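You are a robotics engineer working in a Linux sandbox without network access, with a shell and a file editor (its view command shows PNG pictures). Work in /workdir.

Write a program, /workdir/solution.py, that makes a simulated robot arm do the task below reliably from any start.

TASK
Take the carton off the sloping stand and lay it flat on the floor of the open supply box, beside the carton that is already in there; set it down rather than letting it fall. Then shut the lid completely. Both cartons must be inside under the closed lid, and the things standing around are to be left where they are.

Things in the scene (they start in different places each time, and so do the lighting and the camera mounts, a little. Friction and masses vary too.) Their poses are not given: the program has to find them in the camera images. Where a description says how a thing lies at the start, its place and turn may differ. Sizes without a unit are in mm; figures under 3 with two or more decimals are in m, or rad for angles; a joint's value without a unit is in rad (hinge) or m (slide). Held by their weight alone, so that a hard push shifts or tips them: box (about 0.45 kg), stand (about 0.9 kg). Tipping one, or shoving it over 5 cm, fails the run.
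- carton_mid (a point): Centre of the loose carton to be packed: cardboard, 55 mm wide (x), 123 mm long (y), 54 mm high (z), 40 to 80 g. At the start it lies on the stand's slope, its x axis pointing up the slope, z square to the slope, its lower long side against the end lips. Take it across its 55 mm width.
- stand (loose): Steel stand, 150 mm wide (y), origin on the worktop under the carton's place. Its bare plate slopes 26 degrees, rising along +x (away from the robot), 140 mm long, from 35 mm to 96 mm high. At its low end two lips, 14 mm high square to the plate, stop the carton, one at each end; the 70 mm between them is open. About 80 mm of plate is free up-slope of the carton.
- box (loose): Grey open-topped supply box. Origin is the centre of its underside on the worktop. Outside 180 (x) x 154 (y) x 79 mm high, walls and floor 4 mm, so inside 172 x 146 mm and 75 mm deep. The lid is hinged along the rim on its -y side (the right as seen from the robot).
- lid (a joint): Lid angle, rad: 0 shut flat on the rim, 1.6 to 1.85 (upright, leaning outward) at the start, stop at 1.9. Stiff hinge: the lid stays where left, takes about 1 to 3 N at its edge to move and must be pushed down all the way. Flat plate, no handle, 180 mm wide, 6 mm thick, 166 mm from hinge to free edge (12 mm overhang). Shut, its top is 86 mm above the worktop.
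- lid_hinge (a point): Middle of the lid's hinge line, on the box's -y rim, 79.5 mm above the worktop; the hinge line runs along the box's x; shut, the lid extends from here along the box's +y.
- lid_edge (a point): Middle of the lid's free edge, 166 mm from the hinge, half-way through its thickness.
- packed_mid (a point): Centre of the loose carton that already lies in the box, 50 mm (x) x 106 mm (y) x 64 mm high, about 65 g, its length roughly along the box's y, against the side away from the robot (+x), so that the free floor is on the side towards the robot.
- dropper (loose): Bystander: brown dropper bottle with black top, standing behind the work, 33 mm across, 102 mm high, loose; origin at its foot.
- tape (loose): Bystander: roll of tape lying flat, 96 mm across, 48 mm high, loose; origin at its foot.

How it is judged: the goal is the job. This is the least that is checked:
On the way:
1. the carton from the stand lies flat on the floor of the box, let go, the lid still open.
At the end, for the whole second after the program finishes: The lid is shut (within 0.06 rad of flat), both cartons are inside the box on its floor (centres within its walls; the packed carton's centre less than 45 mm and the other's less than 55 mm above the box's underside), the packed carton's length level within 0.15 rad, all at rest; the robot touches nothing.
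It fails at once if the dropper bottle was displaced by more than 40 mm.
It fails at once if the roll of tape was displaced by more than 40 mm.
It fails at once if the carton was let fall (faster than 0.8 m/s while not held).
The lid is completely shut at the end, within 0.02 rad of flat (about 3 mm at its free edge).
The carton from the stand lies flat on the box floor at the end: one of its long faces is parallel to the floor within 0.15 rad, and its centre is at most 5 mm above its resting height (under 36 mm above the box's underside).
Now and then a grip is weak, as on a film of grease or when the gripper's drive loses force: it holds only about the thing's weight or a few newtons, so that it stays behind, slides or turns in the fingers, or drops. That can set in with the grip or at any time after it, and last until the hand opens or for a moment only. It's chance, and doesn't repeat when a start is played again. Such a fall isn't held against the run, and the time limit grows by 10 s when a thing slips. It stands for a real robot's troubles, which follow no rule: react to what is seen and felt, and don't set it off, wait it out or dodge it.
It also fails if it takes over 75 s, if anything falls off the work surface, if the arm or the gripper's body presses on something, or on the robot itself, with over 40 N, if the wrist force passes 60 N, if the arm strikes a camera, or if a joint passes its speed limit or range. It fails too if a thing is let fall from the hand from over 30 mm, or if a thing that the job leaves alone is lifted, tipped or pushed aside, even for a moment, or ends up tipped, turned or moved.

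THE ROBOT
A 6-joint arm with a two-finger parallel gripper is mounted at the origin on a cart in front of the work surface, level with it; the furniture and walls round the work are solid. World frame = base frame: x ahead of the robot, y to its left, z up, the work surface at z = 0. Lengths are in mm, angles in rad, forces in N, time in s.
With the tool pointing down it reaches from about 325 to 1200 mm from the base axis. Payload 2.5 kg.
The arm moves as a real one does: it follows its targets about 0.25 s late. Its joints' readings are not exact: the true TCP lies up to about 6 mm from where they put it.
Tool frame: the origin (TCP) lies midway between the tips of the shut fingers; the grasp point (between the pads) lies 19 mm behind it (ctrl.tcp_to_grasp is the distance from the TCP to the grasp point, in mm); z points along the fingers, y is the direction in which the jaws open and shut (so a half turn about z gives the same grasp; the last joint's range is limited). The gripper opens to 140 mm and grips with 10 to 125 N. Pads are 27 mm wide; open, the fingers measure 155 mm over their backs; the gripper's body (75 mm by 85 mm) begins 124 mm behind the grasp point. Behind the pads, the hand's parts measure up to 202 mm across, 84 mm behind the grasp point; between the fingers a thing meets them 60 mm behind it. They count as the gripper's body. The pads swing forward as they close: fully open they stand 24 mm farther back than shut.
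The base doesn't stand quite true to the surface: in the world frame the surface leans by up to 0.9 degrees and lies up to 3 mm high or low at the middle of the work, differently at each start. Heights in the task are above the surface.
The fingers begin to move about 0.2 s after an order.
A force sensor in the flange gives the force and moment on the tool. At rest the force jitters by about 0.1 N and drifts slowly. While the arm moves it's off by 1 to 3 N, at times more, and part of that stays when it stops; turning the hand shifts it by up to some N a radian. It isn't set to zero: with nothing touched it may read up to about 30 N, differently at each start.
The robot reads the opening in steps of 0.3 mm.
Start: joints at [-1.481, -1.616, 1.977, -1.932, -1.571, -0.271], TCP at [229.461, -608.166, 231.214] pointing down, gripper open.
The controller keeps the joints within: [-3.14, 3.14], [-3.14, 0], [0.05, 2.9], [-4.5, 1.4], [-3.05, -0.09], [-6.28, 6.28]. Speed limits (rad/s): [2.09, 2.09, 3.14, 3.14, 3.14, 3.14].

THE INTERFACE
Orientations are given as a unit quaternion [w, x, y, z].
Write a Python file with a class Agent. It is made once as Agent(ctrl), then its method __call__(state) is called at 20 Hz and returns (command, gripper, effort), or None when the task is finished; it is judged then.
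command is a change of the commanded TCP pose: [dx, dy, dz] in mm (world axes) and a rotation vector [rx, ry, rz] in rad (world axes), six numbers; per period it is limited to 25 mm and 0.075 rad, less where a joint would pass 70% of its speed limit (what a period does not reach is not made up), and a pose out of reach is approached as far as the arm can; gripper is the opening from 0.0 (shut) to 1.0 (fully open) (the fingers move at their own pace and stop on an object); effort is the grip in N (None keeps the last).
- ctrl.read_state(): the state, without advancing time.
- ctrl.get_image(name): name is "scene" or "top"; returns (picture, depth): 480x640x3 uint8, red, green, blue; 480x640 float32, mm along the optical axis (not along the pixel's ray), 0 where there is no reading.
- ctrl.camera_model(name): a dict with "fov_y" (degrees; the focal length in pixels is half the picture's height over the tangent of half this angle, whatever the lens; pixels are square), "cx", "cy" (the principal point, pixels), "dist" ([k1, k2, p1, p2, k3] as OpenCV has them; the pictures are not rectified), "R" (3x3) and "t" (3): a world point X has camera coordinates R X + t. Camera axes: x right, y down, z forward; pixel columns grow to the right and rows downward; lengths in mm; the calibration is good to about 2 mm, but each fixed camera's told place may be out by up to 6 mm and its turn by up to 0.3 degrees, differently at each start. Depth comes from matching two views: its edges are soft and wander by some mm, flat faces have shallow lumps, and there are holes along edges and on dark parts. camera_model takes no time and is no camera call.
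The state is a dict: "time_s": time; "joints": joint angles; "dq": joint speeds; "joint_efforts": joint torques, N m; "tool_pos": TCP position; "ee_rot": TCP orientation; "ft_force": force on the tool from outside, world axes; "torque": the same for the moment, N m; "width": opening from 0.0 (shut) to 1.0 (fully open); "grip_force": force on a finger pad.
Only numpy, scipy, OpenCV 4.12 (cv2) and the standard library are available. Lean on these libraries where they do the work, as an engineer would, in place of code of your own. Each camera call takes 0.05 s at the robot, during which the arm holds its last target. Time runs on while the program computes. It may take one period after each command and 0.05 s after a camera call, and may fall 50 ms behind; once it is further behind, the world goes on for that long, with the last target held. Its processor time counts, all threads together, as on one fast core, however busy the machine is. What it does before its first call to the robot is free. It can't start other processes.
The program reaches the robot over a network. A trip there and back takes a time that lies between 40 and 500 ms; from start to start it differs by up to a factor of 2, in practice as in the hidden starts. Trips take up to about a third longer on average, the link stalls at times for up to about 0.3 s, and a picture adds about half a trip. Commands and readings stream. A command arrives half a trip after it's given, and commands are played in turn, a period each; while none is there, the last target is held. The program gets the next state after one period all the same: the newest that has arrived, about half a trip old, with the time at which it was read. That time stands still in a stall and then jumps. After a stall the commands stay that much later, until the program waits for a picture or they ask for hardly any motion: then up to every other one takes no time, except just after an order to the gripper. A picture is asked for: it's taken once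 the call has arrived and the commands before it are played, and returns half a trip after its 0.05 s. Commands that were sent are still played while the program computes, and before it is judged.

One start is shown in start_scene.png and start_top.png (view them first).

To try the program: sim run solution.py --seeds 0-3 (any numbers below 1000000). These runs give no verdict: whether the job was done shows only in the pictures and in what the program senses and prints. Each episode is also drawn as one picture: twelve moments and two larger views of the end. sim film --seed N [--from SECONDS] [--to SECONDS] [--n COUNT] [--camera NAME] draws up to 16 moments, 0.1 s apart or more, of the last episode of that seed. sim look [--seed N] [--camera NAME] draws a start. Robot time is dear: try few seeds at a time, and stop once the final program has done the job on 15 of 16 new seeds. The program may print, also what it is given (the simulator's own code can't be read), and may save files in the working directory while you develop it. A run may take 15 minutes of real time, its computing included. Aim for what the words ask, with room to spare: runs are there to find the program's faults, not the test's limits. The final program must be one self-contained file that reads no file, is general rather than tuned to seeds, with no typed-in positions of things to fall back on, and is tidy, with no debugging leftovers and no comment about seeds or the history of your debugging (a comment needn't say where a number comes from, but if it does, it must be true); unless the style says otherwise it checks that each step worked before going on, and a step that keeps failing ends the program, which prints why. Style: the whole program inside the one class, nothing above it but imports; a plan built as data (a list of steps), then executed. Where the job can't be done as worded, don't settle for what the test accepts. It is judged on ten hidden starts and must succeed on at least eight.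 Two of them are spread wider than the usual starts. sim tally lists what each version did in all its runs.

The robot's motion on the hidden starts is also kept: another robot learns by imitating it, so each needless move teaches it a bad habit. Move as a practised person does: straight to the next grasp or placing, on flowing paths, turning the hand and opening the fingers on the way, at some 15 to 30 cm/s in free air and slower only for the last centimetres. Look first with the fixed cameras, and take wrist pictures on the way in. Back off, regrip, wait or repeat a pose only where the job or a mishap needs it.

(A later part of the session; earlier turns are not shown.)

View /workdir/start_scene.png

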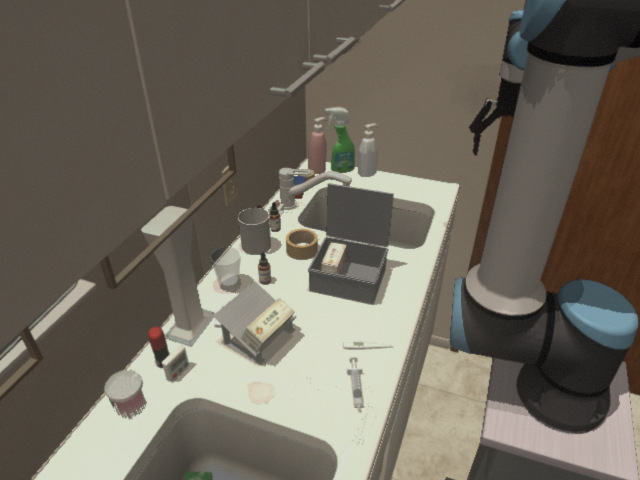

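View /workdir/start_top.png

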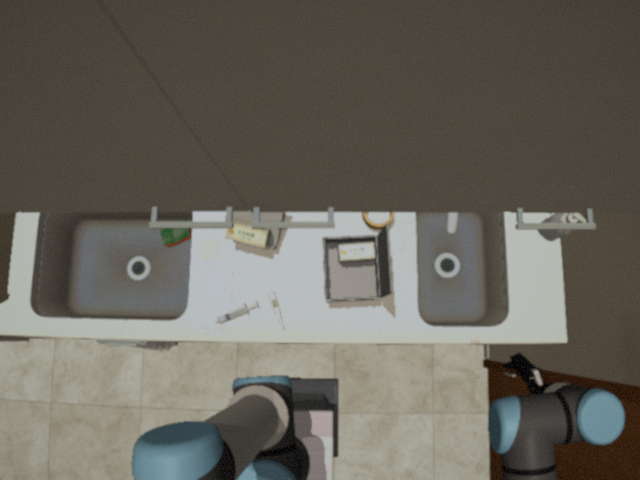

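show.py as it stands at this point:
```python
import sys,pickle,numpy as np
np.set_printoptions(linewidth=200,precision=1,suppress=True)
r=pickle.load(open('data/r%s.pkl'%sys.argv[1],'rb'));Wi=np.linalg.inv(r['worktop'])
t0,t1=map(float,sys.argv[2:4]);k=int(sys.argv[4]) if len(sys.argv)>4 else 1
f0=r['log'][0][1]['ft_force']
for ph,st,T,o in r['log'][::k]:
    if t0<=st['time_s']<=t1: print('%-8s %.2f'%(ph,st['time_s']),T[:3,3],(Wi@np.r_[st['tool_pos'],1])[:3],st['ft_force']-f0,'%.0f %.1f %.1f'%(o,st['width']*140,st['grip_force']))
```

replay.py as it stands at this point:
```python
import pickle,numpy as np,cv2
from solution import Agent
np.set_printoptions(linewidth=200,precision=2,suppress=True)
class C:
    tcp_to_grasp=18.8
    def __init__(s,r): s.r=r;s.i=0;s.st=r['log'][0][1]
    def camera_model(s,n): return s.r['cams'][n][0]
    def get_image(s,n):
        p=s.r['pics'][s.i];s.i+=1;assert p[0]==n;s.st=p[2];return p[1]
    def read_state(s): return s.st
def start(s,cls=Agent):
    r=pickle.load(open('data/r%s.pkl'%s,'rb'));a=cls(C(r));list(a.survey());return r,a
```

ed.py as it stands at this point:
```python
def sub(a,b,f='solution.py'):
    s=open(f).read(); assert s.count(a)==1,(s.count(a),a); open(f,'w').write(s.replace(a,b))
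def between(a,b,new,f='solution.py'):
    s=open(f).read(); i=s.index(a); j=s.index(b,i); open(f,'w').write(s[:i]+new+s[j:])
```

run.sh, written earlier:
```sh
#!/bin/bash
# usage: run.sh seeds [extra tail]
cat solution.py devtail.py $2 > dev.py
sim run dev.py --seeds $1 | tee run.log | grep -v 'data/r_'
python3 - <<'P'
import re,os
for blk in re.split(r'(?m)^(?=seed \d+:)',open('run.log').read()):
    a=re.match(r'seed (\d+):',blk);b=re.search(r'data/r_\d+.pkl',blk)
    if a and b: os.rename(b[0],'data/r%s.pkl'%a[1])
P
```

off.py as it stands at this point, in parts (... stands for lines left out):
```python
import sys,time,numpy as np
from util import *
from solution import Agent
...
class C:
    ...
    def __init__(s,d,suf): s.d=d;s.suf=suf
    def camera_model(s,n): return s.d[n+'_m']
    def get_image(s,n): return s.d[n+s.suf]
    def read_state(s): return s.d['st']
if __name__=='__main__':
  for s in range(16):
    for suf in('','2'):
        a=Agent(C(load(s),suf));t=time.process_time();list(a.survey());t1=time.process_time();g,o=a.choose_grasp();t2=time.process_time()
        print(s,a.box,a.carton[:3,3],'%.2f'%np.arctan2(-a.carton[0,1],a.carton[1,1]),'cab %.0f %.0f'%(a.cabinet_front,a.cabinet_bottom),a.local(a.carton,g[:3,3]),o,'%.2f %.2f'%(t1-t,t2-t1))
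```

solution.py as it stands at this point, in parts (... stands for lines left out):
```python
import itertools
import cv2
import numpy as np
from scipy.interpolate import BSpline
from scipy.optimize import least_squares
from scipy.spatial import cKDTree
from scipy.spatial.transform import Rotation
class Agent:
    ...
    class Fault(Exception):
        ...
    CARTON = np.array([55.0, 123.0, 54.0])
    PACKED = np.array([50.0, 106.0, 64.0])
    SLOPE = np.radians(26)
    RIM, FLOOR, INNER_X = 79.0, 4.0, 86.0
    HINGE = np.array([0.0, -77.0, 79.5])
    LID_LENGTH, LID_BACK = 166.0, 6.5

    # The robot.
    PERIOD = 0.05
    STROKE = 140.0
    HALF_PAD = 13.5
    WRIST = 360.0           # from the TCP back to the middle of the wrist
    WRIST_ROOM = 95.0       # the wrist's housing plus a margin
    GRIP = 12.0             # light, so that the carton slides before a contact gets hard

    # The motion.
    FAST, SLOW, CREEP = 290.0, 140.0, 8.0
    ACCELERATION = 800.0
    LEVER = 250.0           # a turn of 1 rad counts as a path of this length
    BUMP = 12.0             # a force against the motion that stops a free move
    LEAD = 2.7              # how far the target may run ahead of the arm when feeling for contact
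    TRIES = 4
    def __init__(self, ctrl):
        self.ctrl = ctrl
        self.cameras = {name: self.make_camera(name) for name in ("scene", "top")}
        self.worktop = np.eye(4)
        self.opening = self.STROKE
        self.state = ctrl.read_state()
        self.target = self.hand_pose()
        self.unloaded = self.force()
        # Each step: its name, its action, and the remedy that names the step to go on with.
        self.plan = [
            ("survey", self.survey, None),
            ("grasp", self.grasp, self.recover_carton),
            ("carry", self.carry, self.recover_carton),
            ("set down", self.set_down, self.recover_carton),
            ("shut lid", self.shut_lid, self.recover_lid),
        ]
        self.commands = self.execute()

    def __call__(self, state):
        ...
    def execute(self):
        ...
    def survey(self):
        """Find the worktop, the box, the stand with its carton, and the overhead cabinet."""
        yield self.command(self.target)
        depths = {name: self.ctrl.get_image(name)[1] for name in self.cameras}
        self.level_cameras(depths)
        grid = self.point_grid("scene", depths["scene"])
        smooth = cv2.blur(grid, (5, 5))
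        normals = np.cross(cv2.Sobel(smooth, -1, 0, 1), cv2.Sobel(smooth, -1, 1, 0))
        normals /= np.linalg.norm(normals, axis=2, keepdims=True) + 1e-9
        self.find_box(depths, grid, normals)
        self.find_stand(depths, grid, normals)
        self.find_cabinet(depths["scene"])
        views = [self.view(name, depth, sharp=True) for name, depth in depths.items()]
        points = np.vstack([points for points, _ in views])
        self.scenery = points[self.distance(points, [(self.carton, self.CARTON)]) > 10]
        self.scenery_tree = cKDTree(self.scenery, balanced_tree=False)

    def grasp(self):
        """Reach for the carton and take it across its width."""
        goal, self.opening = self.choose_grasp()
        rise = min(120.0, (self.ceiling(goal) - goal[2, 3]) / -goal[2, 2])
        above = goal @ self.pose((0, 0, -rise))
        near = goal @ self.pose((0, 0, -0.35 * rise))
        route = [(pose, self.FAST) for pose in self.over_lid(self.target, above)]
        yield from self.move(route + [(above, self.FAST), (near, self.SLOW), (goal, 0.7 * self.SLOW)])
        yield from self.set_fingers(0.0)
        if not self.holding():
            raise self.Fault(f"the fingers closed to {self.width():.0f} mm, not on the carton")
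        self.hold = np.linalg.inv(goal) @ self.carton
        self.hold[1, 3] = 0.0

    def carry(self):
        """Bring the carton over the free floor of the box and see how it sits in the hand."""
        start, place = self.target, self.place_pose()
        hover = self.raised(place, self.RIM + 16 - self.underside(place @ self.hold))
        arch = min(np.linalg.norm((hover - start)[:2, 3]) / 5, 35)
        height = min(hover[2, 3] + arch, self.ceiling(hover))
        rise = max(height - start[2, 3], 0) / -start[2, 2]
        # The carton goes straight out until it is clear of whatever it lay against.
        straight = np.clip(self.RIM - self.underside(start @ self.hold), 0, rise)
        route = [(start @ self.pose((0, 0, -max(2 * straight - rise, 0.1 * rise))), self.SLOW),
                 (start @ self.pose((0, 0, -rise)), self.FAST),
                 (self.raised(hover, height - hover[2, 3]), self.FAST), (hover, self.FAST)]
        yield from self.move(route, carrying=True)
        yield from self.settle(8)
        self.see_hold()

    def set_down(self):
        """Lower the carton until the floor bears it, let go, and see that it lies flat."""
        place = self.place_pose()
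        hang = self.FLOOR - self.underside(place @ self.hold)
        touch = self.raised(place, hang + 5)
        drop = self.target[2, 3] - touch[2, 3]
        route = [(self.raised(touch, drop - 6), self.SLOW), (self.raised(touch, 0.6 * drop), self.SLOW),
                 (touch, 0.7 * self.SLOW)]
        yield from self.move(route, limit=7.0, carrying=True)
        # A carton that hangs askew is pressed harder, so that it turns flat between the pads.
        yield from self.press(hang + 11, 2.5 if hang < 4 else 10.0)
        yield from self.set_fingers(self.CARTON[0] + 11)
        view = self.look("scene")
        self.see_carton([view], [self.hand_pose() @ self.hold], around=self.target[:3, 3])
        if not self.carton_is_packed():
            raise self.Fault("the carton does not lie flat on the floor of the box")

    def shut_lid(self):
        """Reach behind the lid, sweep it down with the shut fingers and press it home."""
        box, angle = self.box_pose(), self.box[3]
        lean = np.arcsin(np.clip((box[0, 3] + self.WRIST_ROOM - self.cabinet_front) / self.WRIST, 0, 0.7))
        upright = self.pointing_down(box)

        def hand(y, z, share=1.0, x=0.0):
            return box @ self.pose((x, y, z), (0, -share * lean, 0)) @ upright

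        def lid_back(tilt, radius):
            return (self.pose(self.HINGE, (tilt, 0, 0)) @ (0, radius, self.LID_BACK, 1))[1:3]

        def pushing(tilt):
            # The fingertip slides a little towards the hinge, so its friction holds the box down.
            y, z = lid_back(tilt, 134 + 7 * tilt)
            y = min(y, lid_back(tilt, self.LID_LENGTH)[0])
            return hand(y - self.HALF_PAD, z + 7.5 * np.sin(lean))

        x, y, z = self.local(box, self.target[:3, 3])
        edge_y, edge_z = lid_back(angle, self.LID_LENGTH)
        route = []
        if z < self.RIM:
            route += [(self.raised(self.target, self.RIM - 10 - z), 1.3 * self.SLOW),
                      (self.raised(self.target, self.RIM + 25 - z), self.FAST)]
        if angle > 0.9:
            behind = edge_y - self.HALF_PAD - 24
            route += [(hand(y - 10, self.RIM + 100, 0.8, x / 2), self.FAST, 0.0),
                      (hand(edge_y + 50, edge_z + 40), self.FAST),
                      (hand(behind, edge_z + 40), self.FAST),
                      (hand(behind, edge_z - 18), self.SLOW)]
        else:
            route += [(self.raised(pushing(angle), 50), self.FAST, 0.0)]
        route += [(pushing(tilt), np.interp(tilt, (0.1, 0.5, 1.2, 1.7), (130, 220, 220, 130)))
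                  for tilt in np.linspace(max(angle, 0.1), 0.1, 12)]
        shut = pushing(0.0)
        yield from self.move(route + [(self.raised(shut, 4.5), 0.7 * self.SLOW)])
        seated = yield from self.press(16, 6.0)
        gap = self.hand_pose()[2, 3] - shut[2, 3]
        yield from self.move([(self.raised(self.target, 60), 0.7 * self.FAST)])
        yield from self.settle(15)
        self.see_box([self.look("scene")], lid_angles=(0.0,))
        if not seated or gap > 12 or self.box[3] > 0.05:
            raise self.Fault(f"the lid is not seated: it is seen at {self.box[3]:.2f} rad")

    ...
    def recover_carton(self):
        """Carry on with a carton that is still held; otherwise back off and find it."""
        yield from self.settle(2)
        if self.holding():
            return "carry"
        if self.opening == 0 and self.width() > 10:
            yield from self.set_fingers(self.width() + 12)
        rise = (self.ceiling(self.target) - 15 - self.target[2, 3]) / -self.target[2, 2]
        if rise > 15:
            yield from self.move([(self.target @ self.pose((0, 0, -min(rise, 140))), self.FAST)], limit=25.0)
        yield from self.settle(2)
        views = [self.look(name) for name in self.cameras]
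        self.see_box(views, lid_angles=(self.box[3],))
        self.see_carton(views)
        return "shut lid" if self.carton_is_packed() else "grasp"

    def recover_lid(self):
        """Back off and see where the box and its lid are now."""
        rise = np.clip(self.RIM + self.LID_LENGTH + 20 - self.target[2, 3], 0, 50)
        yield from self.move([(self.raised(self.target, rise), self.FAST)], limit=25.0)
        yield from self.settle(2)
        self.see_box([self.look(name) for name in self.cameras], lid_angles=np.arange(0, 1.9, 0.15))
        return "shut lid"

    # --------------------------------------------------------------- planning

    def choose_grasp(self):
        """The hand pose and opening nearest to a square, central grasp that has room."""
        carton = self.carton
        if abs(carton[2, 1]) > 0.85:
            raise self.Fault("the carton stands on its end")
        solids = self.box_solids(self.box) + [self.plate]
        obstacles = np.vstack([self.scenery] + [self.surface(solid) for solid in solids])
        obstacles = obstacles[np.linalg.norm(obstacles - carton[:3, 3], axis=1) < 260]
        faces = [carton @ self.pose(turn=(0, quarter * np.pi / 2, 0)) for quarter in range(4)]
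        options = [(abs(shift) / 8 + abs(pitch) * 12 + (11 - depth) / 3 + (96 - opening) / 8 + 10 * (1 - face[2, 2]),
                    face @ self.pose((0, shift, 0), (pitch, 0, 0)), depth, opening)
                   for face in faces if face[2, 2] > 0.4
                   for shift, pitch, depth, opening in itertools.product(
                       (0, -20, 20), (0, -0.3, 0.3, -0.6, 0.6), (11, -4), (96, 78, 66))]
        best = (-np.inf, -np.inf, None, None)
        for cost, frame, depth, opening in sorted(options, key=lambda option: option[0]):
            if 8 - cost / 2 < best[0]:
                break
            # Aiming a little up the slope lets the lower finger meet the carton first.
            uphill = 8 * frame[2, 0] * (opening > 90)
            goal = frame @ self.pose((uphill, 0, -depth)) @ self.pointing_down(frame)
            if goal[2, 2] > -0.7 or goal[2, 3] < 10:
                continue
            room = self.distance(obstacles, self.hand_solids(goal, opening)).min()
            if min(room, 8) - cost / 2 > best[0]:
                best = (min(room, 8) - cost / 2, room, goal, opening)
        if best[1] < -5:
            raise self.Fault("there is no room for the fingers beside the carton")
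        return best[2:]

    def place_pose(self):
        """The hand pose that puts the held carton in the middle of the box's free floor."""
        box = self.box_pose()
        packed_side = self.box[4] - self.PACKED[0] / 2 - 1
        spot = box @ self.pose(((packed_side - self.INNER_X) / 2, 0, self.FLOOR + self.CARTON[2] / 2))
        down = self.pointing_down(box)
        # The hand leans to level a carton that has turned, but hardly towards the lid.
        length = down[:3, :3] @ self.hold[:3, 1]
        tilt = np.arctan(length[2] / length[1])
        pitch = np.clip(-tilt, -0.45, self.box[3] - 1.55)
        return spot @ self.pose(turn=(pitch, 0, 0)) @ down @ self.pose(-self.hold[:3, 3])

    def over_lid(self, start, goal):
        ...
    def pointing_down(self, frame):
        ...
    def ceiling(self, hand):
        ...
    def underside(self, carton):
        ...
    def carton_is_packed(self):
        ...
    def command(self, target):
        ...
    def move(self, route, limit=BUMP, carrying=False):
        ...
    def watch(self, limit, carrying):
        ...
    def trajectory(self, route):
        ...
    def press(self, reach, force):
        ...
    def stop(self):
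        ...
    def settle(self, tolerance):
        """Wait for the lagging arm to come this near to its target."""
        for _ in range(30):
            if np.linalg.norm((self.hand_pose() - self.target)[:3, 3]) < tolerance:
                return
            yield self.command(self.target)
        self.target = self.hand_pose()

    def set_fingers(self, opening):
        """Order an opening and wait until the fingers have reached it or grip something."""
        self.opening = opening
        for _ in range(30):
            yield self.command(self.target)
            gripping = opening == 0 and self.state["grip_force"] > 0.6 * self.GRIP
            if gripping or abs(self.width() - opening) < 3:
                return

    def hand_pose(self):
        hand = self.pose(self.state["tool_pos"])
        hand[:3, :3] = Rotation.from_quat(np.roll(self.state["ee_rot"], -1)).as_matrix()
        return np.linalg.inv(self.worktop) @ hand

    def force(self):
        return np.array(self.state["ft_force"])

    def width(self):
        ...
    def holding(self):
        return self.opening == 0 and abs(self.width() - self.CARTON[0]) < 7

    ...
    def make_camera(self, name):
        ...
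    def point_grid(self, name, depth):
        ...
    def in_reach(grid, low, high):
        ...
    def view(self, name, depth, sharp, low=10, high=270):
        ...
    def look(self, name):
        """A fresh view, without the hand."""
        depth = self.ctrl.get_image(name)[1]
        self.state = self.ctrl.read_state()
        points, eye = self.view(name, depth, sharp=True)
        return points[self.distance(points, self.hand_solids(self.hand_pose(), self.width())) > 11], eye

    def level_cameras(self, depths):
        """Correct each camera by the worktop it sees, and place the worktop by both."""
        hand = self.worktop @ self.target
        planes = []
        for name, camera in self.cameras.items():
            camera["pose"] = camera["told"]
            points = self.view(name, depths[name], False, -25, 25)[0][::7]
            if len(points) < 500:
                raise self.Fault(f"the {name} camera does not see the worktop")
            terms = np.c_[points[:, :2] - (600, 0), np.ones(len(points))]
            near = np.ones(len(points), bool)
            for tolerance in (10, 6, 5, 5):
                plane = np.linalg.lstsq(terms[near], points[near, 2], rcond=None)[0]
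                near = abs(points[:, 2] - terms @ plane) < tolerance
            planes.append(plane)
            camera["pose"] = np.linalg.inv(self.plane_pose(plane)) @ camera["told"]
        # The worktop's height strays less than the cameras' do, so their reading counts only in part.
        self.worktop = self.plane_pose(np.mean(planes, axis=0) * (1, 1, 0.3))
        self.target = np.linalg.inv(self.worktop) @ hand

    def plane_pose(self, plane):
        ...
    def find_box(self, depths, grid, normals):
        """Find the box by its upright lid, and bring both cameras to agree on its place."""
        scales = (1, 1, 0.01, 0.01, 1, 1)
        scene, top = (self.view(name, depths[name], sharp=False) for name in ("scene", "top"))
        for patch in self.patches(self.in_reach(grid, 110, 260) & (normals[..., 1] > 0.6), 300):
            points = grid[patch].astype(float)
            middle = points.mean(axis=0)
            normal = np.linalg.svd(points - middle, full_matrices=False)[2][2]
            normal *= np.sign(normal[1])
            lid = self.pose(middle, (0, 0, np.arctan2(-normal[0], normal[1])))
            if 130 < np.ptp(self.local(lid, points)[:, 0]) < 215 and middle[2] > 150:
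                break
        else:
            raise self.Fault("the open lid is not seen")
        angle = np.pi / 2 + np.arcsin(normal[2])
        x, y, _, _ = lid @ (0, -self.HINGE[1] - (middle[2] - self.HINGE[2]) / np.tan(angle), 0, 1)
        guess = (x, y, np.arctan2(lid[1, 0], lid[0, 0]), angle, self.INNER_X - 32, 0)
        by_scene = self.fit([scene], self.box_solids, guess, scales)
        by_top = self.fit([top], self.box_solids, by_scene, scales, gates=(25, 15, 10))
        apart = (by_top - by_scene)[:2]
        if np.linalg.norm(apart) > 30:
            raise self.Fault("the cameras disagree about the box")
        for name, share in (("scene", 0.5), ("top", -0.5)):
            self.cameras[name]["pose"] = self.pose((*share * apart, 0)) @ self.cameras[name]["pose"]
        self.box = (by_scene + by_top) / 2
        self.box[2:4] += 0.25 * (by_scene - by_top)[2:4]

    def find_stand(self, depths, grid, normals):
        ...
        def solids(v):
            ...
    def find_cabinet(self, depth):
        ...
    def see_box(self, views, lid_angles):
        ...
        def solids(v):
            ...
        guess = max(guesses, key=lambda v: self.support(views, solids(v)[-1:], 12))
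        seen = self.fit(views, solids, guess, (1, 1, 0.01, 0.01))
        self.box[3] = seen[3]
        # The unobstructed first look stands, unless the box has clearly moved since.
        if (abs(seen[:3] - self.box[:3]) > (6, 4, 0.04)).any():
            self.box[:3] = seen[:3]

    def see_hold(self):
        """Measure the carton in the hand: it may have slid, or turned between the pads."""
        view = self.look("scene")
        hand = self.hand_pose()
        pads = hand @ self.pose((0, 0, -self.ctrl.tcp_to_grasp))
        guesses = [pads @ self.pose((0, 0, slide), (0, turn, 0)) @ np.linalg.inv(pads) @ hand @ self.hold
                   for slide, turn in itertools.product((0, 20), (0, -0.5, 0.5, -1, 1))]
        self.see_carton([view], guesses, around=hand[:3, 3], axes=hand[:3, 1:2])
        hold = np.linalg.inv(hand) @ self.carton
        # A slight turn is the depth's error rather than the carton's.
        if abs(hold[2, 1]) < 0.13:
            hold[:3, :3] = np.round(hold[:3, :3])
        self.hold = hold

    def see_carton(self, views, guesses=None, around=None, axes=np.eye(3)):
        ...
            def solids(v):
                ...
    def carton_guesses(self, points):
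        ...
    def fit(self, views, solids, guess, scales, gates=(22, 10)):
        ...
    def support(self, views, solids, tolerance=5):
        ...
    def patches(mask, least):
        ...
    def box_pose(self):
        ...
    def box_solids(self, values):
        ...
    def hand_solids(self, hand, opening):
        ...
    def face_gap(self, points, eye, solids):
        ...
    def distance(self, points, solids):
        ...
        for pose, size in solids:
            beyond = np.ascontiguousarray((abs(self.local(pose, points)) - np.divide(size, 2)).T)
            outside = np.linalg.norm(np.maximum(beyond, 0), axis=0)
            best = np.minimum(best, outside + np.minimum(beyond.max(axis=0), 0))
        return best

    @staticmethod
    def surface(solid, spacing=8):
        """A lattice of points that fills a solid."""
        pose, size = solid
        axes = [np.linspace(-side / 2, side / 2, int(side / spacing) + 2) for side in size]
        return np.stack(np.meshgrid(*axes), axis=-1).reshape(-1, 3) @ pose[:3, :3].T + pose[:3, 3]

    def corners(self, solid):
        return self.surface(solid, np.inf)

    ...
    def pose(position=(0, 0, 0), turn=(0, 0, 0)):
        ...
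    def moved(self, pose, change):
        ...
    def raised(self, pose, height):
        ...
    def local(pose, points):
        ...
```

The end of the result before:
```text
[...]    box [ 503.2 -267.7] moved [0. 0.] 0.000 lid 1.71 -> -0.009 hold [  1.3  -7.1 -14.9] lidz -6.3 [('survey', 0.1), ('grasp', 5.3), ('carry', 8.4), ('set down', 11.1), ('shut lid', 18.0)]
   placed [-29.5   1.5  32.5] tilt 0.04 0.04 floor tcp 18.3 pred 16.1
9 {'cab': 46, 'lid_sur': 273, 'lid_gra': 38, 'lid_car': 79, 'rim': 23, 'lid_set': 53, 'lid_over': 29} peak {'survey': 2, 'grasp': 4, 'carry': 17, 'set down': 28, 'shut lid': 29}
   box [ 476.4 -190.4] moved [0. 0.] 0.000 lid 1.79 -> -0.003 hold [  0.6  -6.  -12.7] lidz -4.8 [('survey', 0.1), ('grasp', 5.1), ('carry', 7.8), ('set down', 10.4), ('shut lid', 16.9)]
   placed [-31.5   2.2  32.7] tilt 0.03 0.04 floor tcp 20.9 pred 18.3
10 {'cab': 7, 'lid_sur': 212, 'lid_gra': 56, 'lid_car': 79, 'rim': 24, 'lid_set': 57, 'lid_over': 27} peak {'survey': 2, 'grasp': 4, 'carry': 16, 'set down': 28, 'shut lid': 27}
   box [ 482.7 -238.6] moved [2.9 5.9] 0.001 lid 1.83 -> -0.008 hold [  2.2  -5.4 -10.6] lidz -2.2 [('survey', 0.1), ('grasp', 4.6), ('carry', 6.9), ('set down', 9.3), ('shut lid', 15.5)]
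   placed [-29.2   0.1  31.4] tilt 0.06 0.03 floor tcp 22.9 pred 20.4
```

```bash
cd /workdir; python3 show.py 10 11.2 13.3; sim film --seed 10 --from 11.0 --to 13.2 --n 12 --camera scene
```

```text
shut lid 11.20 [ 507.5 -380.3  220.4] [ 509.  -387.2  256.6] [ 0.2 -0.5  0.7] 0 0.0 0.0
shut lid 11.24 [ 506.4 -373.9  220.9] [ 509.5 -390.   251.1] [ 0.4 -0.6  0.3] 0 0.0 0.0
shut lid 11.29 [ 505.2 -367.4  221.7] [ 509.7 -391.8  244.3] [ 0.5 -1.3 -0.4] 0 0.0 0.0
shut lid 11.35 [ 504.1 -361.   222.6] [ 509.6 -391.8  237.3] [ 0.4 -0.8 -0.4] 0 0.0 0.0
shut lid 11.39 [ 503.  -354.5  223.5] [ 509.4 -390.6  233.2] [ 0.3 -0.4 -0.7] 0 0.0 0.0
shut lid 11.44 [ 501.8 -347.7  224.1] [ 508.9 -388.1  229.4] [-0.3 -0.7 -1. ] 0 0.0 0.0
shut lid 11.49 [ 500.6 -340.7  224.5] [ 508.2 -384.4  226.8] [ 0.7 -0.4 -0.8] 0 0.0 0.0
shut lid 11.55 [ 499.3 -333.3  224.5] [ 507.3 -379.2  225. ] [ 0.4  0.9 -0.7] 0 0.0 0.6
shut lid 11.59 [ 497.9 -325.5  224.2] [ 506.7 -375.2  224.5] [ 1.1 -3.1  2.4] 0 0.0 1.2
shut lid 11.64 [ 496.4 -317.2  223.5] [ 505.8 -369.8  224.3] [ 0.5 -1.7  1.8] 0 0.0 1.1
shut lid 11.69 [ 494.9 -308.4  222.1] [ 504.8 -364.   224.3] [ 0.3 -2.4  1.6] 0 0.0 1.0
shut lid 11.74 [ 493.3 -299.2  220. ] [ 503.8 -357.7  224.4] [ 0.7 -2.   1.6] 0 0.0 1.0
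shut lid 11.80 [ 491.6 -289.6  217.1] [ 502.5 -350.1  224.5] [ 0.6 -1.9  1.5] 0 0.0 0.9
shut lid 11.84 [ 489.9 -279.7  213.3] [ 501.5 -344.3  224.6] [ 0.2 -1.8  2.1] 0 0.0 0.9
shut lid 11.90 [ 488.2 -269.9  208.6] [ 500.1 -335.7  224.3] [ 0.2 -2.3  1.2] 0 0.0 0.8
shut lid 11.95 [ 486.5 -260.5  203.2] [ 498.7 -328.   223.8] [ 1.2 -2.4  2.2] 0 0.0 0.9
shut lid 12.00 [ 485.  -251.6  197.1] [ 497.4 -319.8  222.8] [ 0.9 -2.7  1.9] 0 0.0 0.9
shut lid 12.04 [ 483.5 -243.1  190.2] [ 496.2 -312.7  221.6] [ 1.2 -1.5  1.8] 0 0.0 0.9
shut lid 12.10 [ 482.1 -235.2  182.8] [ 494.4 -302.3  219.2] [ 1.1 -1.8  2. ] 0 -0.0 0.9
shut lid 12.15 [ 480.8 -227.9  174.7] [ 492.9 -293.2  216.3] [ 1.7 -1.6  2.6] 0 -0.0 0.9
shut lid 12.20 [ 479.7 -221.3  166. ] [ 491.3 -284.   212.7] [ 1.5 -2.1  3.1] 0 -0.0 0.8
shut lid 12.24 [ 478.6 -215.4  156.9] [ 490.1 -276.4  209.1] [ 0.1 -1.4  2.5] 0 -0.0 0.8
shut lid 12.30 [ 477.8 -210.4  147.7] [ 488.3 -266.   203.3] [ 0.4 -1.   2. ] 0 -0.0 0.8
shut lid 12.34 [ 477.  -206.3  138.5] [ 487.  -258.8  198.6] [ 1.7 -0.1  2.3] 0 -0.0 0.8
shut lid 12.40 [ 476.5 -203.   129.7] [ 485.4 -249.1  191.1] [-0.3 -0.4  3.1] 0 -0.0 0.8
shut lid 12.44 [ 476.  -200.6  121.4] [ 484.3 -242.6  185.2] [-0.2 -0.1  2.7] 0 -0.0 0.7
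shut lid 12.50 [ 475.7 -198.8  113.7] [ 482.8 -234.1  176.3] [-0.5  0.1  3. ] 0 -0.0 0.7
shut lid 12.54 [ 475.5 -197.5  106.5] [ 481.8 -228.6  169.6] [-0.5  0.2  2. ] 0 -0.0 0.7
shut lid 12.59 [ 475.4 -196.6   99.9] [ 480.7 -222.6  161.2] [0.3 0.8 2.1] 0 -0.0 0.7
shut lid 12.64 [ 475.3 -196.1   95. ] [ 479.8 -217.3  152.7] [1.  0.6 1.1] 0 -0.0 0.6
shut lid 12.69 [ 475.2 -195.8   92. ] [ 478.9 -212.8  144.1] [1.2 0.7 0.2] 0 -0.0 0.6
shut lid 12.74 [ 475.2 -195.7   91. ] [ 478.2 -209.   135.8] [0.3 1.5 2.1] 0 -0.0 0.6
shut lid 12.80 [ 475.2 -195.7   91. ] [ 477.5 -205.4  126.5] [1.3 1.6 1.2] 0 -0.0 0.6
shut lid 12.84 [ 475.2 -195.7   91. ] [ 477.1 -203.3  120.2] [0.5 0.7 0.7] 0 -0.0 0.5
shut lid 12.89 [ 475.2 -195.7   91. ] [ 476.6 -201.3  113.4] [1.7 1.6 0.8] 0 -0.0 0.5
shut lid 12.94 [ 475.2 -195.7   91. ] [ 476.3 -199.7  107.5] [1.8 0.4 0. ] 0 -0.0 0.5
shut lid 13.00 [ 475.2 -195.7   91. ] [ 476.  -198.5  102.3] [ 1.  -0.3 -0.1] 0 -0.0 0.4
shut lid 13.04 [ 475.2 -195.7   91. ] [ 475.8 -197.8   99.5] [ 0.  -0.2 -0.6] 0 -0.0 0.4
shut lid 13.09 [ 475.2 -195.7   91. ] [ 475.6 -197.2   97. ] [0.3 0.2 0.3] 0 -0.0 0.4
shut lid 13.15 [ 475.2 -195.7   91. ] [ 475.5 -196.7   94.9] [0.4 0.1 0.6] 0 -0.0 0.4
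shut lid 13.19 [ 475.2 -195.7   91. ] [ 475.4 -196.4   93.9] [ 0.4 -0.2  0.9] 0 -0.0 0.4
shut lid 13.25 [ 475.2 -195.7   90.6] [ 475.4 -196.2   92.9] [ 0.6 -0.3  0.7] 0 -0.0 0.4
shut lid 13.29 [ 475.2 -195.7   90.2] [ 475.4 -196.1   92.4] [ 0.3 -0.4  0.5] 0 -0.0 0.4
picture: /workdir/pics/part_0_10.png
```

```bash
cd /workdir; python3 - <<'E'
from replay import *
ims=[]
for s in (10,8):
    r,a=start(s)
    ims.append(np.hstack([cv2.resize(r['pics'][i][1][0][180:340,290:430,::-1],None,fx=4,fy=4,interpolation=cv2.INTER_CUBIC) for i in(0,3,-1)]))
for im in ims:
    for y in range(0,640,80): im[y,::4]=(0,0,255)
cv2.imwrite('pics/a.png',np.vstack(ims))
E
```

View /workdir/pics/part_0_10.png

View /workdir/pics/a.png

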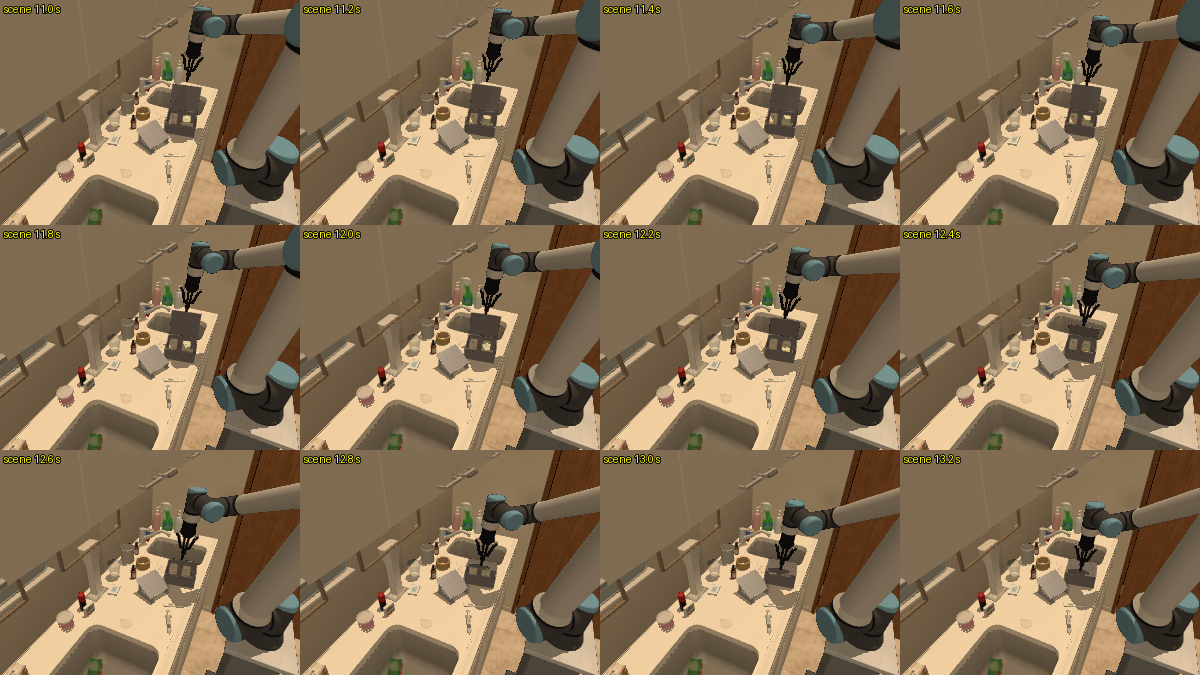

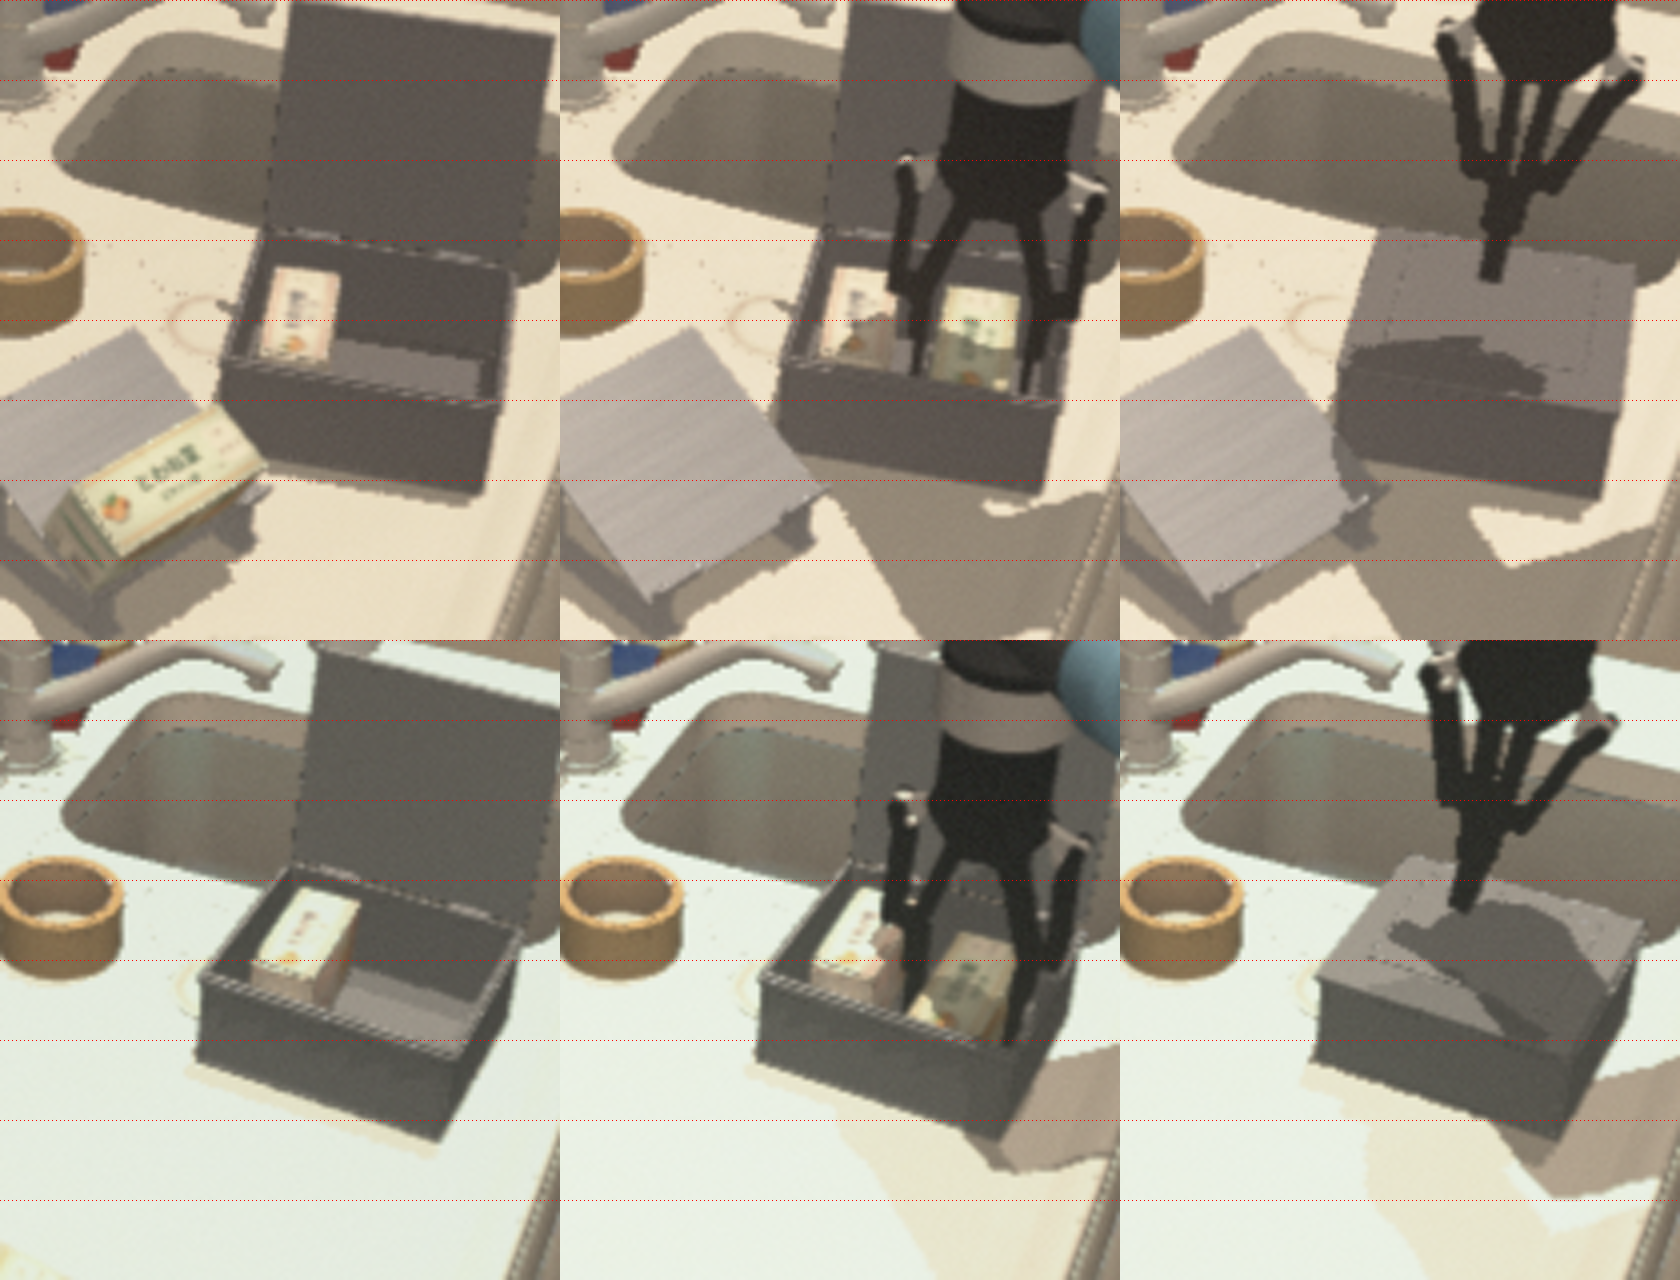

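```bash
cd /workdir; cat > lidf.py <<'E'
import sys
from replay import *
for s in sys.argv[1:]:
    r,a=start(s);Wi=np.linalg.inv(r['worktop']);B=a.box_pose();L=[x[1] for x in r['log'] if x[0]=='shut lid']
    q=np.array([a.local(B,(Wi@np.r_[x['tool_pos'],1])[:3]) for x in L]);f=np.array([x['ft_force'] for x in L])@B[:3,:3];g=np.array([x['grip_force'] for x in L])
    i=q[:,1].argmin();f=f-f[i-5:i+2].mean(0);th=np.arctan2(q[:,2]-79.5,q[:,1]+13.5+77);k=(np.arange(len(L))>i)&(g>.25)
    out=['%s'%f[k&(th>lo)&(th<hi)][:,1:].mean(0) if (k&(th>lo)&(th<hi)).any() else '' for lo,hi in((1.65,2),(1.4,1.65),(1.1,1.4),(.7,1.1))]
    sol=lambda v:a.box_solids(np.r_[v,a.box[4:]])[:-1];b=a.box[:4].copy()
    b0=a.fit([a.view('scene',r['pics'][0][1][1],False)],sol,b,(1,1,.01,.01));b[3]=0
    b1=a.fit([a.view('scene',r['pics'][-1][1][1],False)],sol,b,(1,1,.01,.01))
    print(s,'%.2f'%a.box[3],*out,'moved',(b1-b0)[:3])
E
python3 lidf.py 0 1 2 3 4 5 6 7 8 9 10 2>&1
```

```text
0 1.65 [-1.63  0.54] [-1.36  1.36] [-0.78  1.71] [1.08 1.73] moved [ 4.31 -0.94 -0.  ]
1 1.72 [-2.26  1.29] [-1.39  2.16] [-0.01  1.85] [0.88 2.36] moved [-0.37 -0.89 -0.02]
2 1.76 [-1.44  1.3 ] [-1.3  1.4] [-0.72  2.15] [1.28 1.9 ] moved [ 0.11  1.29 -0.  ]
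3 1.84 [-1.35  1.56] [-1.1   2.32] [-0.04  2.31] [1.03 2.21] moved [1.7  0.14 0.  ]
4 1.70 [-1.32  1.23] [-1.44  1.58] [-0.44  1.71] [1.5  1.98] moved [1.67 0.39 0.01]
5 1.81 [-1.85  0.9 ] [-1.52  0.94] [-0.09  1.24] [0.84 1.75] moved [-0.12 -0.59  0.  ]
6 1.79 [-1.39  0.99] [-1.09  1.64] [-0.73  1.95] [0.89 1.65] moved [1.1  3.05 0.01]
7 1.73 [-1.66  1.55] [-0.74  1.44] [-0.19  2.75] [1.47 1.96] moved [ 3.84 -0.84 -0.01]
8 1.71 [-0.79  0.84] [-0.96  1.74] [0.45 2.54] [1.14 1.88] moved [-0.09 -1.19 -0.02]
9 1.79 [-2.06  1.08] [-1.21  2.08] [-1.26  2.97] [0.71 2.11] moved [ 2.41 -0.19 -0.01]
10 1.83 [-0.98  1.05] [-1.55  1.37] [-0.92  2.02] [0.74 2.22] moved [3.29 6.38 0.01]
```

```bash
cd /workdir; python3 - <<'E'
from replay import *
for s in range(11):
    r,a=start(s);a.hold=r['marks'][1][2]['hold'].copy();a.see_hold();o=[]
    for n,(im,D),st in r['pics'][2:]:
        a.state=st;P,eye=a.view('scene',D,False,10,400);q=a.local(a.hand_pose(),P)
        k=(abs(q[:,0])<28)&(abs(q[:,1])<95)&(q[:,2]>-165)&(q[:,2]<-90)
        o.append(np.percentile(q[k,1],(3,97)).mean())
    print(s,'%.1f'%a.hold[1,3],np.array(o))
E
```

```text
0 -2.3 [-2.67 -1.08  0.1  -0.71]
1 -1.5 [-2.56 -2.22 -3.76 -3.77]
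2 -3.8 [-1.97 -3.82 -2.72 -1.92]
3 -4.4 [-3.88 -6.32 -3.02 -1.67]
4 -0.6 [ 0.4  -0.32  0.73  0.18]
5 -5.3 [-2.73 -6.73 -4.49 -6.16]
6 -7.8 [-5.82 -5.45 -3.81 -3.4 ]
7 -2.6 [-2.   -3.61 -2.31 -1.42]
8 -7.1 [-5.39 -4.85 -5.84 -6.63]
9 -6.0 [-4.19 -4.8  -5.32 -1.91]
10 -5.4 [-5.35 -4.91 -2.77 -3.2 ]
```

```bash
cd /workdir; python3 - <<'E'
from ed import *
between("    def grasp(self):","    def set_down",'''    def grasp(self):
        """Reach for the carton and take it across its width."""
        goal, opening, tight = self.choose_grasp()
        self.hold = np.linalg.inv(goal) @ self.carton
        self.hold[1, 3] = 0.0
        goal = self.pose(-self.hand_error) @ goal
        distance = np.linalg.norm((goal - self.target)[:3, 3])
        self.opening = opening
        if distance < 250:
            yield from self.set_fingers(opening)
        back = min(np.clip(distance, 80, 120), (self.ceiling(goal) - goal[2, 3]) / -goal[2, 2])
        above = goal @ self.pose((0, 0, -back))
        near = goal @ self.pose((0, 0, -(0.7 if tight else 0.35) * back))
        speed = 0.4 * self.SLOW if tight else self.SLOW
        route = [(pose, self.FAST) for pose in self.over_lid(self.target, above)]
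        yield from self.move(route + [(above, self.FAST), (near, speed), (goal, 0.7 * speed)])
        for _ in range(2):
            yield from self.set_fingers(0.0)
            width, force = self.width(), self.state["grip_force"]
            if abs(width - self.CARTON[0]) < 5 and force > self.FIRM:
                return
            yield from self.set_fingers(opening)
            if abs(width - self.CARTON[0]) >= 5:
                break
        raise self.Fault(f"no firm hold: the fingers closed to {width:.0f} mm with {force:.0f} N")

    def carry(self):
        """Bring the carton over the free floor of the box and see how it sits in the hand."""
        start, place = self.target, self.place_pose()
        hover = self.raised(place, self.RIM + 16 - self.underside(place @ self.hold))
        arch = min(np.linalg.norm((hover - start)[:2, 3]) / 5, 35)
        height = min(hover[2, 3] + arch, self.ceiling(hover))
        rise = max(height - start[2, 3], 0)
        # The carton goes straight up until it is clear of whatever it lay against.
        straight = np.clip(self.RIM - self.underside(start @ self.hold), 0, rise)
        route = [(self.raised(start, np.clip(2 * straight - rise, 0.1 * rise, 0.9 * rise)), self.SLOW),
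                 (self.raised(start, rise), self.FAST),
                 (self.raised(hover, height - hover[2, 3]), self.FAST), (hover, self.FAST)]
        yield from self.move(route, carrying=True)
        yield from self.settle(8)
        self.see_hold()

''')
sub("    GRIP = 12.0 ","    FIRM = 7.0              # the least pad force of a sound grip\n    GRIP = 12.0 ")
sub("        self.opening = self.STROKE\n","        self.hand_error = np.zeros(3)\n        self.opening = self.STROKE\n")
sub("""        view = self.look("scene")
        self.see_carton([view], [self.hand_pose() @ self.hold], around=self.target[:3, 3])""","""        views = self.without_hand(self.look("scene"))
        self.see_carton(views, [self.hand_pose() @ self.hold], around=self.target[:3, 3])""")
between("        lean = np.arcsin","        def hand(",'''        upright = self.pointing_down(box)
        # At the lid's height the wrist would meet the cabinet, so the hand leans back as far as needed.
        farthest = max((box @ (0, y, 0, 1))[0] for y in (-170, 0))
        lean = np.arcsin(np.clip((farthest + self.WRIST_ROOM - self.cabinet_front) / self.WRIST, 0, 0.7))

''')
between("        if angle > 0.9:","        route += [(pushing(tilt)",'''        if angle > 0.9 and y > edge_y:
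            behind = edge_y - self.HALF_PAD - 24
            route += [(hand(y - 10, max(z, self.RIM + 100), 0.8, x / 2), self.FAST, 0.0),
                      (hand(edge_y + 50, edge_z + 40), self.FAST),
                      (hand(behind, edge_z + 40), self.FAST),
                      (hand(behind, edge_z - 18), self.SLOW)]
        else:
            route += [(self.moved(pushing(angle), np.r_[-25 * np.sin(angle) * box[:3, 1] + (0, 0, 35), 0, 0, 0]),
                       self.SLOW, 0.0)]
''')
sub("self.press(16, 6.0)","self.press(20, 6.0)")
sub("""self.see_box([self.look("scene")], lid_angles=(0.0,))""","""self.see_box(self.without_hand(self.look("scene")), lid_angles=(0.0, 0.15, 0.3))""")
sub("self.box[3] > 0.05","self.box[3] > 0.02")
between("        if self.opening == 0 and self.width() > 10:","    def recover_lid",'''        back = (self.RIM + 65 - self.target[2, 3]) / -self.target[2, 2]
        if back > 20:
            yield from self.move([(self.target @ self.pose((0, 0, -back)), 1.5 * self.SLOW)], limit=25.0)
            yield from self.settle(3)
        depths = self.look(*self.cameras)
        self.see_hand(depths["scene"])
        views = self.without_hand(depths)
        self.see_box(views, lid_angles=(self.box[3],))
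        self.see_carton(views)
        return "shut lid" if self.carton_is_packed() else "grasp"

''')
sub("self.see_box([self.look(name) for name in self.cameras], lid","self.see_box(self.without_hand(self.look(*self.cameras)), lid")
between("    def choose_grasp","    def place_pose",'''    def choose_grasp(self):
        """The grasp nearest to a square, central one that has room: (pose, opening, is it tight)."""
        solids = self.box_solids(self.box) + [self.plate]
        obstacles = np.vstack([self.scenery] + [self.lattice(solid) for solid in solids])
        obstacles = obstacles[np.linalg.norm(obstacles - self.carton[:3, 3], axis=1) < 280]
        options = []
        for quarter, pitch in itertools.product(range(4), np.linspace(-0.9, 0.9, 7)):
            face = self.carton @ self.pose(turn=(0, quarter * np.pi / 2, 0))
            up = (face @ self.pose(turn=(pitch, 0, 0)))[:3, 2]
            if up[2] < 0.7 or up[0] > 0.35:
                continue
            for shift, depth, opening in itertools.product((0, -20, 20), (11, 0), (100, 88, 76)):
                cost = abs(shift) / 16 + 6 * abs(pitch) + (11 - depth) / 8 + (100 - opening) / 8 + 5 * (1 - up[2])
                options.append((cost, face @ self.pose((0, shift, 0), (pitch, 0, 0)), depth, opening))
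        ample, best_score, best = 8.0, -np.inf, None
        for cost, frame, depth, opening in sorted(options, key=lambda option: option[0]):
            if ample - cost < best_score:
                break
            # Aiming a little up the slope lets the lower finger meet the carton first.
            goal = frame @ self.pose((4 * frame[2, 0], 0, -depth)) @ self.pointing_down(frame)
            hand = self.hand_solids(goal, opening)
            room = min(self.distance(obstacles, hand).min(), ample,
                       min(self.corners(finger)[:, 2].min() for finger in hand[:2]))
            if room > -3 and room - cost > best_score:
                best_score, best = room - cost, (goal, opening, room < ample or opening < 100)
        if best is None:
            raise self.Fault("there is no room for the fingers beside the carton")
        return best

''')
between("    def set_fingers","    def hand_pose",'''    def set_fingers(self, opening):
        """Order an opening and wait until the fingers reach it, grip firmly or come to a stop."""
        self.opening = opening
        widths = [self.width()]
        for _ in range(30):
            yield self.command(self.target)
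            widths.append(self.width())
            firm = opening == 0 and self.state["grip_force"] > self.FIRM
            stopped = abs(widths[-1] - widths[0]) > 5 and np.ptp(widths[-9:]) < 1
            if firm or stopped or abs(widths[-1] - opening) < 3:
                return

''')
sub("self.opening == 0 and abs(self.width() - self.CARTON[0]) < 7","self.opening == 0 and self.width() > self.CARTON[0] - 6")
between("    def look(","    def level_cameras",'''    def look(self, *names):
        """Fresh depth pictures by camera name; the state is brought up to their time."""
        depths = {name: self.ctrl.get_image(name)[1] for name in names}
        self.state = self.ctrl.read_state()
        return depths

    def without_hand(self, depths):
        """Sharp views of the pictures, with the hand's own points left out."""
        hand = self.hand_solids(self.hand_pose(), self.width())
        views = [self.view(name, depth, sharp=True) for name, depth in depths.items()]
        return [(points[self.distance(points, hand) > 11], eye) for points, eye in views]

''')
sub("""        depths = {name: self.ctrl.get_image(name)[1] for name in self.cameras}
        self.level""","""        depths = self.look(*self.cameras)
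        self.level""")
sub("""        apart = (by_top - by_scene)[:2]
        if np.linalg.norm(apart) > 30:
            raise self.Fault("the cameras disagree about the box")
""","""        if self.support([scene], self.box_solids(by_scene)[:4]) < 400:
            raise self.Fault("the box is not seen under its lid")
        # The cabinet can hide the box from the top camera.
        if (abs(by_top - by_scene)[:3] > (25, 25, 0.1)).any():
            by_top = by_scene
        apart = (by_top - by_scene)[:2]
""")
sub("""        view = self.look("scene")
        hand = self.hand_pose()""","""        views = self.without_hand(self.look("scene"))
        hand = self.hand_pose()""")
sub("self.see_carton([view], guesses","self.see_carton(views, guesses")
sub("    def see_hold(self):",'''    def see_hand(self, depth):
        """Measure how far the hand is seen, along its jaws, from where the joints put it."""
        hand = self.hand_pose()
        points = self.local(hand, self.view("scene", depth, False, high=400)[0])
        linkage = points[(abs(points - (0, 0, -128)) < (28, 100, 38)).all(axis=1), 1]
        if len(linkage) > 200:
            self.hand_error = hand[:3, 1] * np.clip(np.percentile(linkage, (3, 97)).mean(), -9, 9)

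    def see_hold(self):''')
sub("def surface(solid","def lattice(solid")
sub("self.surface(solid, np.inf)","self.lattice(solid, np.inf)")
E
sed -i 's/A.surface/A.lattice/g' chk.py; sed -i 's/g,o=a.choose/g,o,ti=a.choose/; s/g\[:3,3\]),o,/g[:3,3]),o,ti,/' off.py; OMP_NUM_THREADS=1 python3 off.py | cut -c85- | awk 'NR%2'
cat > drop.py <<'E'

import os
Dev = Agent
class Agent(Dev):
    def __init__(s,c):
        Dev.__init__(s,c)
        q=open('cases.txt').read().split('\n')
        import glob
        for i,l in enumerate(q):
            try: os.close(os.open('data/lock%d'%i,os.O_CREAT|os.O_EXCL)); break
            except FileExistsError: pass
        s.kind,s.val=l.split()[0],float(l.split()[1]); print('case',l); s.n=None; s.first=True
    def choose_grasp(s):
        g,o,t=Dev.choose_grasp(s)
        print('  grasp',np.round(s.carton[:3,3]),'up',np.round(s.carton[2,:3],2),'hand',np.round(g[:3,2],2),np.round(s.local(s.carton,g[:3,3])),o,t,np.round(s.hand_error,1))
        if s.first and s.kind=='turn': s.true=g; g=g@s.pose((0,0,-15))@s.pose(turn=(0,s.val,0))@s.pose((0,0,15))
        if s.first and s.kind=='slide': s.true=g; g=g@s.pose((0,0,-s.val))
        return g,o,t
    def carry(s):
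        if s.first and s.kind in('turn','slide'): s.hold=np.linalg.inv(s.true)@s.carton
        s.first=False
        yield from Dev.carry(s)
        print('  hold',np.round(s.hold[:3,3],1),'turn %.2f'%s.hold[2,1])
    def hook(s,r):
        if r is None: return r
        if s.n is None and s.phase in('carry','set down'):
            q=s.local(s.box_pose(),s.hand_pose()[:3,3])
            if s.kind=='stay' or (s.kind=='y' and s.local(s.box_pose(),s.target[:3,3])[1]<s.val) or (s.kind=='z' and s.phase=='set down' and s.target[2,3]<s.val): s.n=int(s.val) if s.kind=='stay' else 4
        if s.n: s.n-=1; return r[0],61/140,r[2]
        return r
E
cat > mis.sh <<'E'
#!/bin/bash
rm -f data/lock*; s=$1; shift; printf '%s\n' "$@" > cases.txt; ./run.sh $s drop.py | grep -v drawn
E
chmod +x mis.sh; ./mis.sh 11-14 "stay 10" "y 190" "y 100" "y 50"
```

```text
 551 632 [  1.75   0.   -11.  ] 100 False 0.15 0.00
551 630 [  1.75   0.   -11.  ] 100 False 0.14 0.00
 555 630 [  1.75   0.   -11.  ] 100 False 0.15 0.00
 554 629 [  1.75   0.   -11.  ] 100 False 0.15 0.00
 548 631 [  1.75   0.   -11.  ] 100 False 0.13 0.00
 552 629 [  1.75   0.   -11.  ] 100 False 0.15 0.00
 556 629 [  1.75  -0.   -11.  ] 100 False 0.15 0.00
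 551 631 [  1.75   0.   -11.  ] 100 False 0.15 0.00
555 632 [  1.75   0.   -11.  ] 100 False 0.14 0.00
554 630 [  1.75   0.   -11.  ] 100 False 0.17 0.00
b 554 630 [  1.75  -0.   -11.  ] 100 False 0.16 0.00
b 546 631 [  1.75   0.   -11.  ] 100 False 0.16 0.00
b 551 631 [  1.75  -0.   -11.  ] 100 False 0.14 0.00
b 552 631 [  1.75  -0.   -11.  ] 100 False 0.16 0.00
 551 631 [  1.75   0.   -11.  ] 100 False 0.16 0.00
b 547 629 [  1.75   0.   -11.  ] 100 False 0.17 0.00
seed 11: ran (24.37 s, 0.34 s of it while the program computed)
  peaks (forces smoothed over 0.04 s; joint_speed as a share of its limit): {'wrist_N': 22.74, 'joint_speed': 0.45}
  printed:
    case y 190
      grasp [563. 140.  73.] up [0.44 0.   0.9 ] hand [ 0.41 -0.14 -0.9 ] [  2.  -0. -11.] 100 False [0. 0. 0.]
    7.5 s, step 'carry': the carton slipped out of the fingers
      grasp [ 470. -148.   30.] up [ 0.03 -0.05  1.  ] hand [-0.01  0.06 -1.  ] [  0.  -0. -11.] 100 False [-3.2  0.7 -0.5]
      hold [ 1.2  0.5 -9.2] turn -0.00
    22.8 s: the carton is packed and the lid is shut.
seed 12: ran (22.64 s, 0.33 s of it while the program computed)
  peaks (forces smoothed over 0.04 s; joint_speed as a share of its limit): {'wrist_N': 21.7, 'joint_speed': 0.34}
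  printed:
    case stay 10
      grasp [654.  87.  73.] up [0.44 0.   0.9 ] hand [ 0.43 -0.08 -0.9 ] [  2.   0. -11.] 100 False [0. 0. 0.]
    5.9 s, step 'carry': the carton slipped out of the fingers
      grasp [657.  86.  76.] up [-0.36  0.03  0.93] hand [ 0.35 -0.1  -0.93] [ -1.   0. -11.] 100 False [ 0.3 -0.   0.1]
      hold [ 1.7 -4.7 -5.7] turn 0.00
    21.1 s: the carton is packed and the lid is shut.
seed 13: ran (27.12 s, 0.45 s of it while the program computed)
  peaks (forces smoothed over 0.04 s; joint_speed as a share of its limit): {'wrist_N': 25.6, 'joint_speed': 0.36}
  printed:
    case y 50
      grasp [631. 195.  71.] up [0.44 0.   0.9 ] hand [ 0.44 -0.02 -0.9 ] [  2.  -0. -11.] 100 False [0. 0. 0.]
      hold [-22.5 -12.3  42.8] turn -0.85
    8.1 s, step 'set down': the hand met something (8 N)
      grasp [ 504. -182.   67.] up [ 0.02 -0.78  0.62] hand [ 0.03  0.29 -0.96] [  0. -14.  -9.] 76 True [ 2.7 -0.7  0. ]
      hold [15.9 -4.8 -2.3] turn 0.57
    25.6 s: the carton is packed and the lid is shut.
seed 14: ran (26.21 s, 0.53 s of it while the program computed)
  peaks (forces smoothed over 0.04 s; joint_speed as a share of its limit): {'wrist_N': 17.88, 'joint_speed': 0.34}
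  printed:
    case y 100
      grasp [580. 141.  72.] up [0.44 0.   0.9 ] hand [ 0.43  0.09 -0.9 ] [  2.   0. -11.] 100 False [0. 0. 0.]
    7.2 s, step 'carry': the carton slipped out of the fingers
      grasp [534.  54.  26.] up [-0.03 -0.    1.  ] hand [-0.02 -0.02 -1.  ] [ -0.  20. -11.] 76 True [2.  0.2 0.1]
      hold [ 17.6  -5.  -10.6] turn -0.00
    24.6 s: the carton is packed and the lid is shut.
4 run
```

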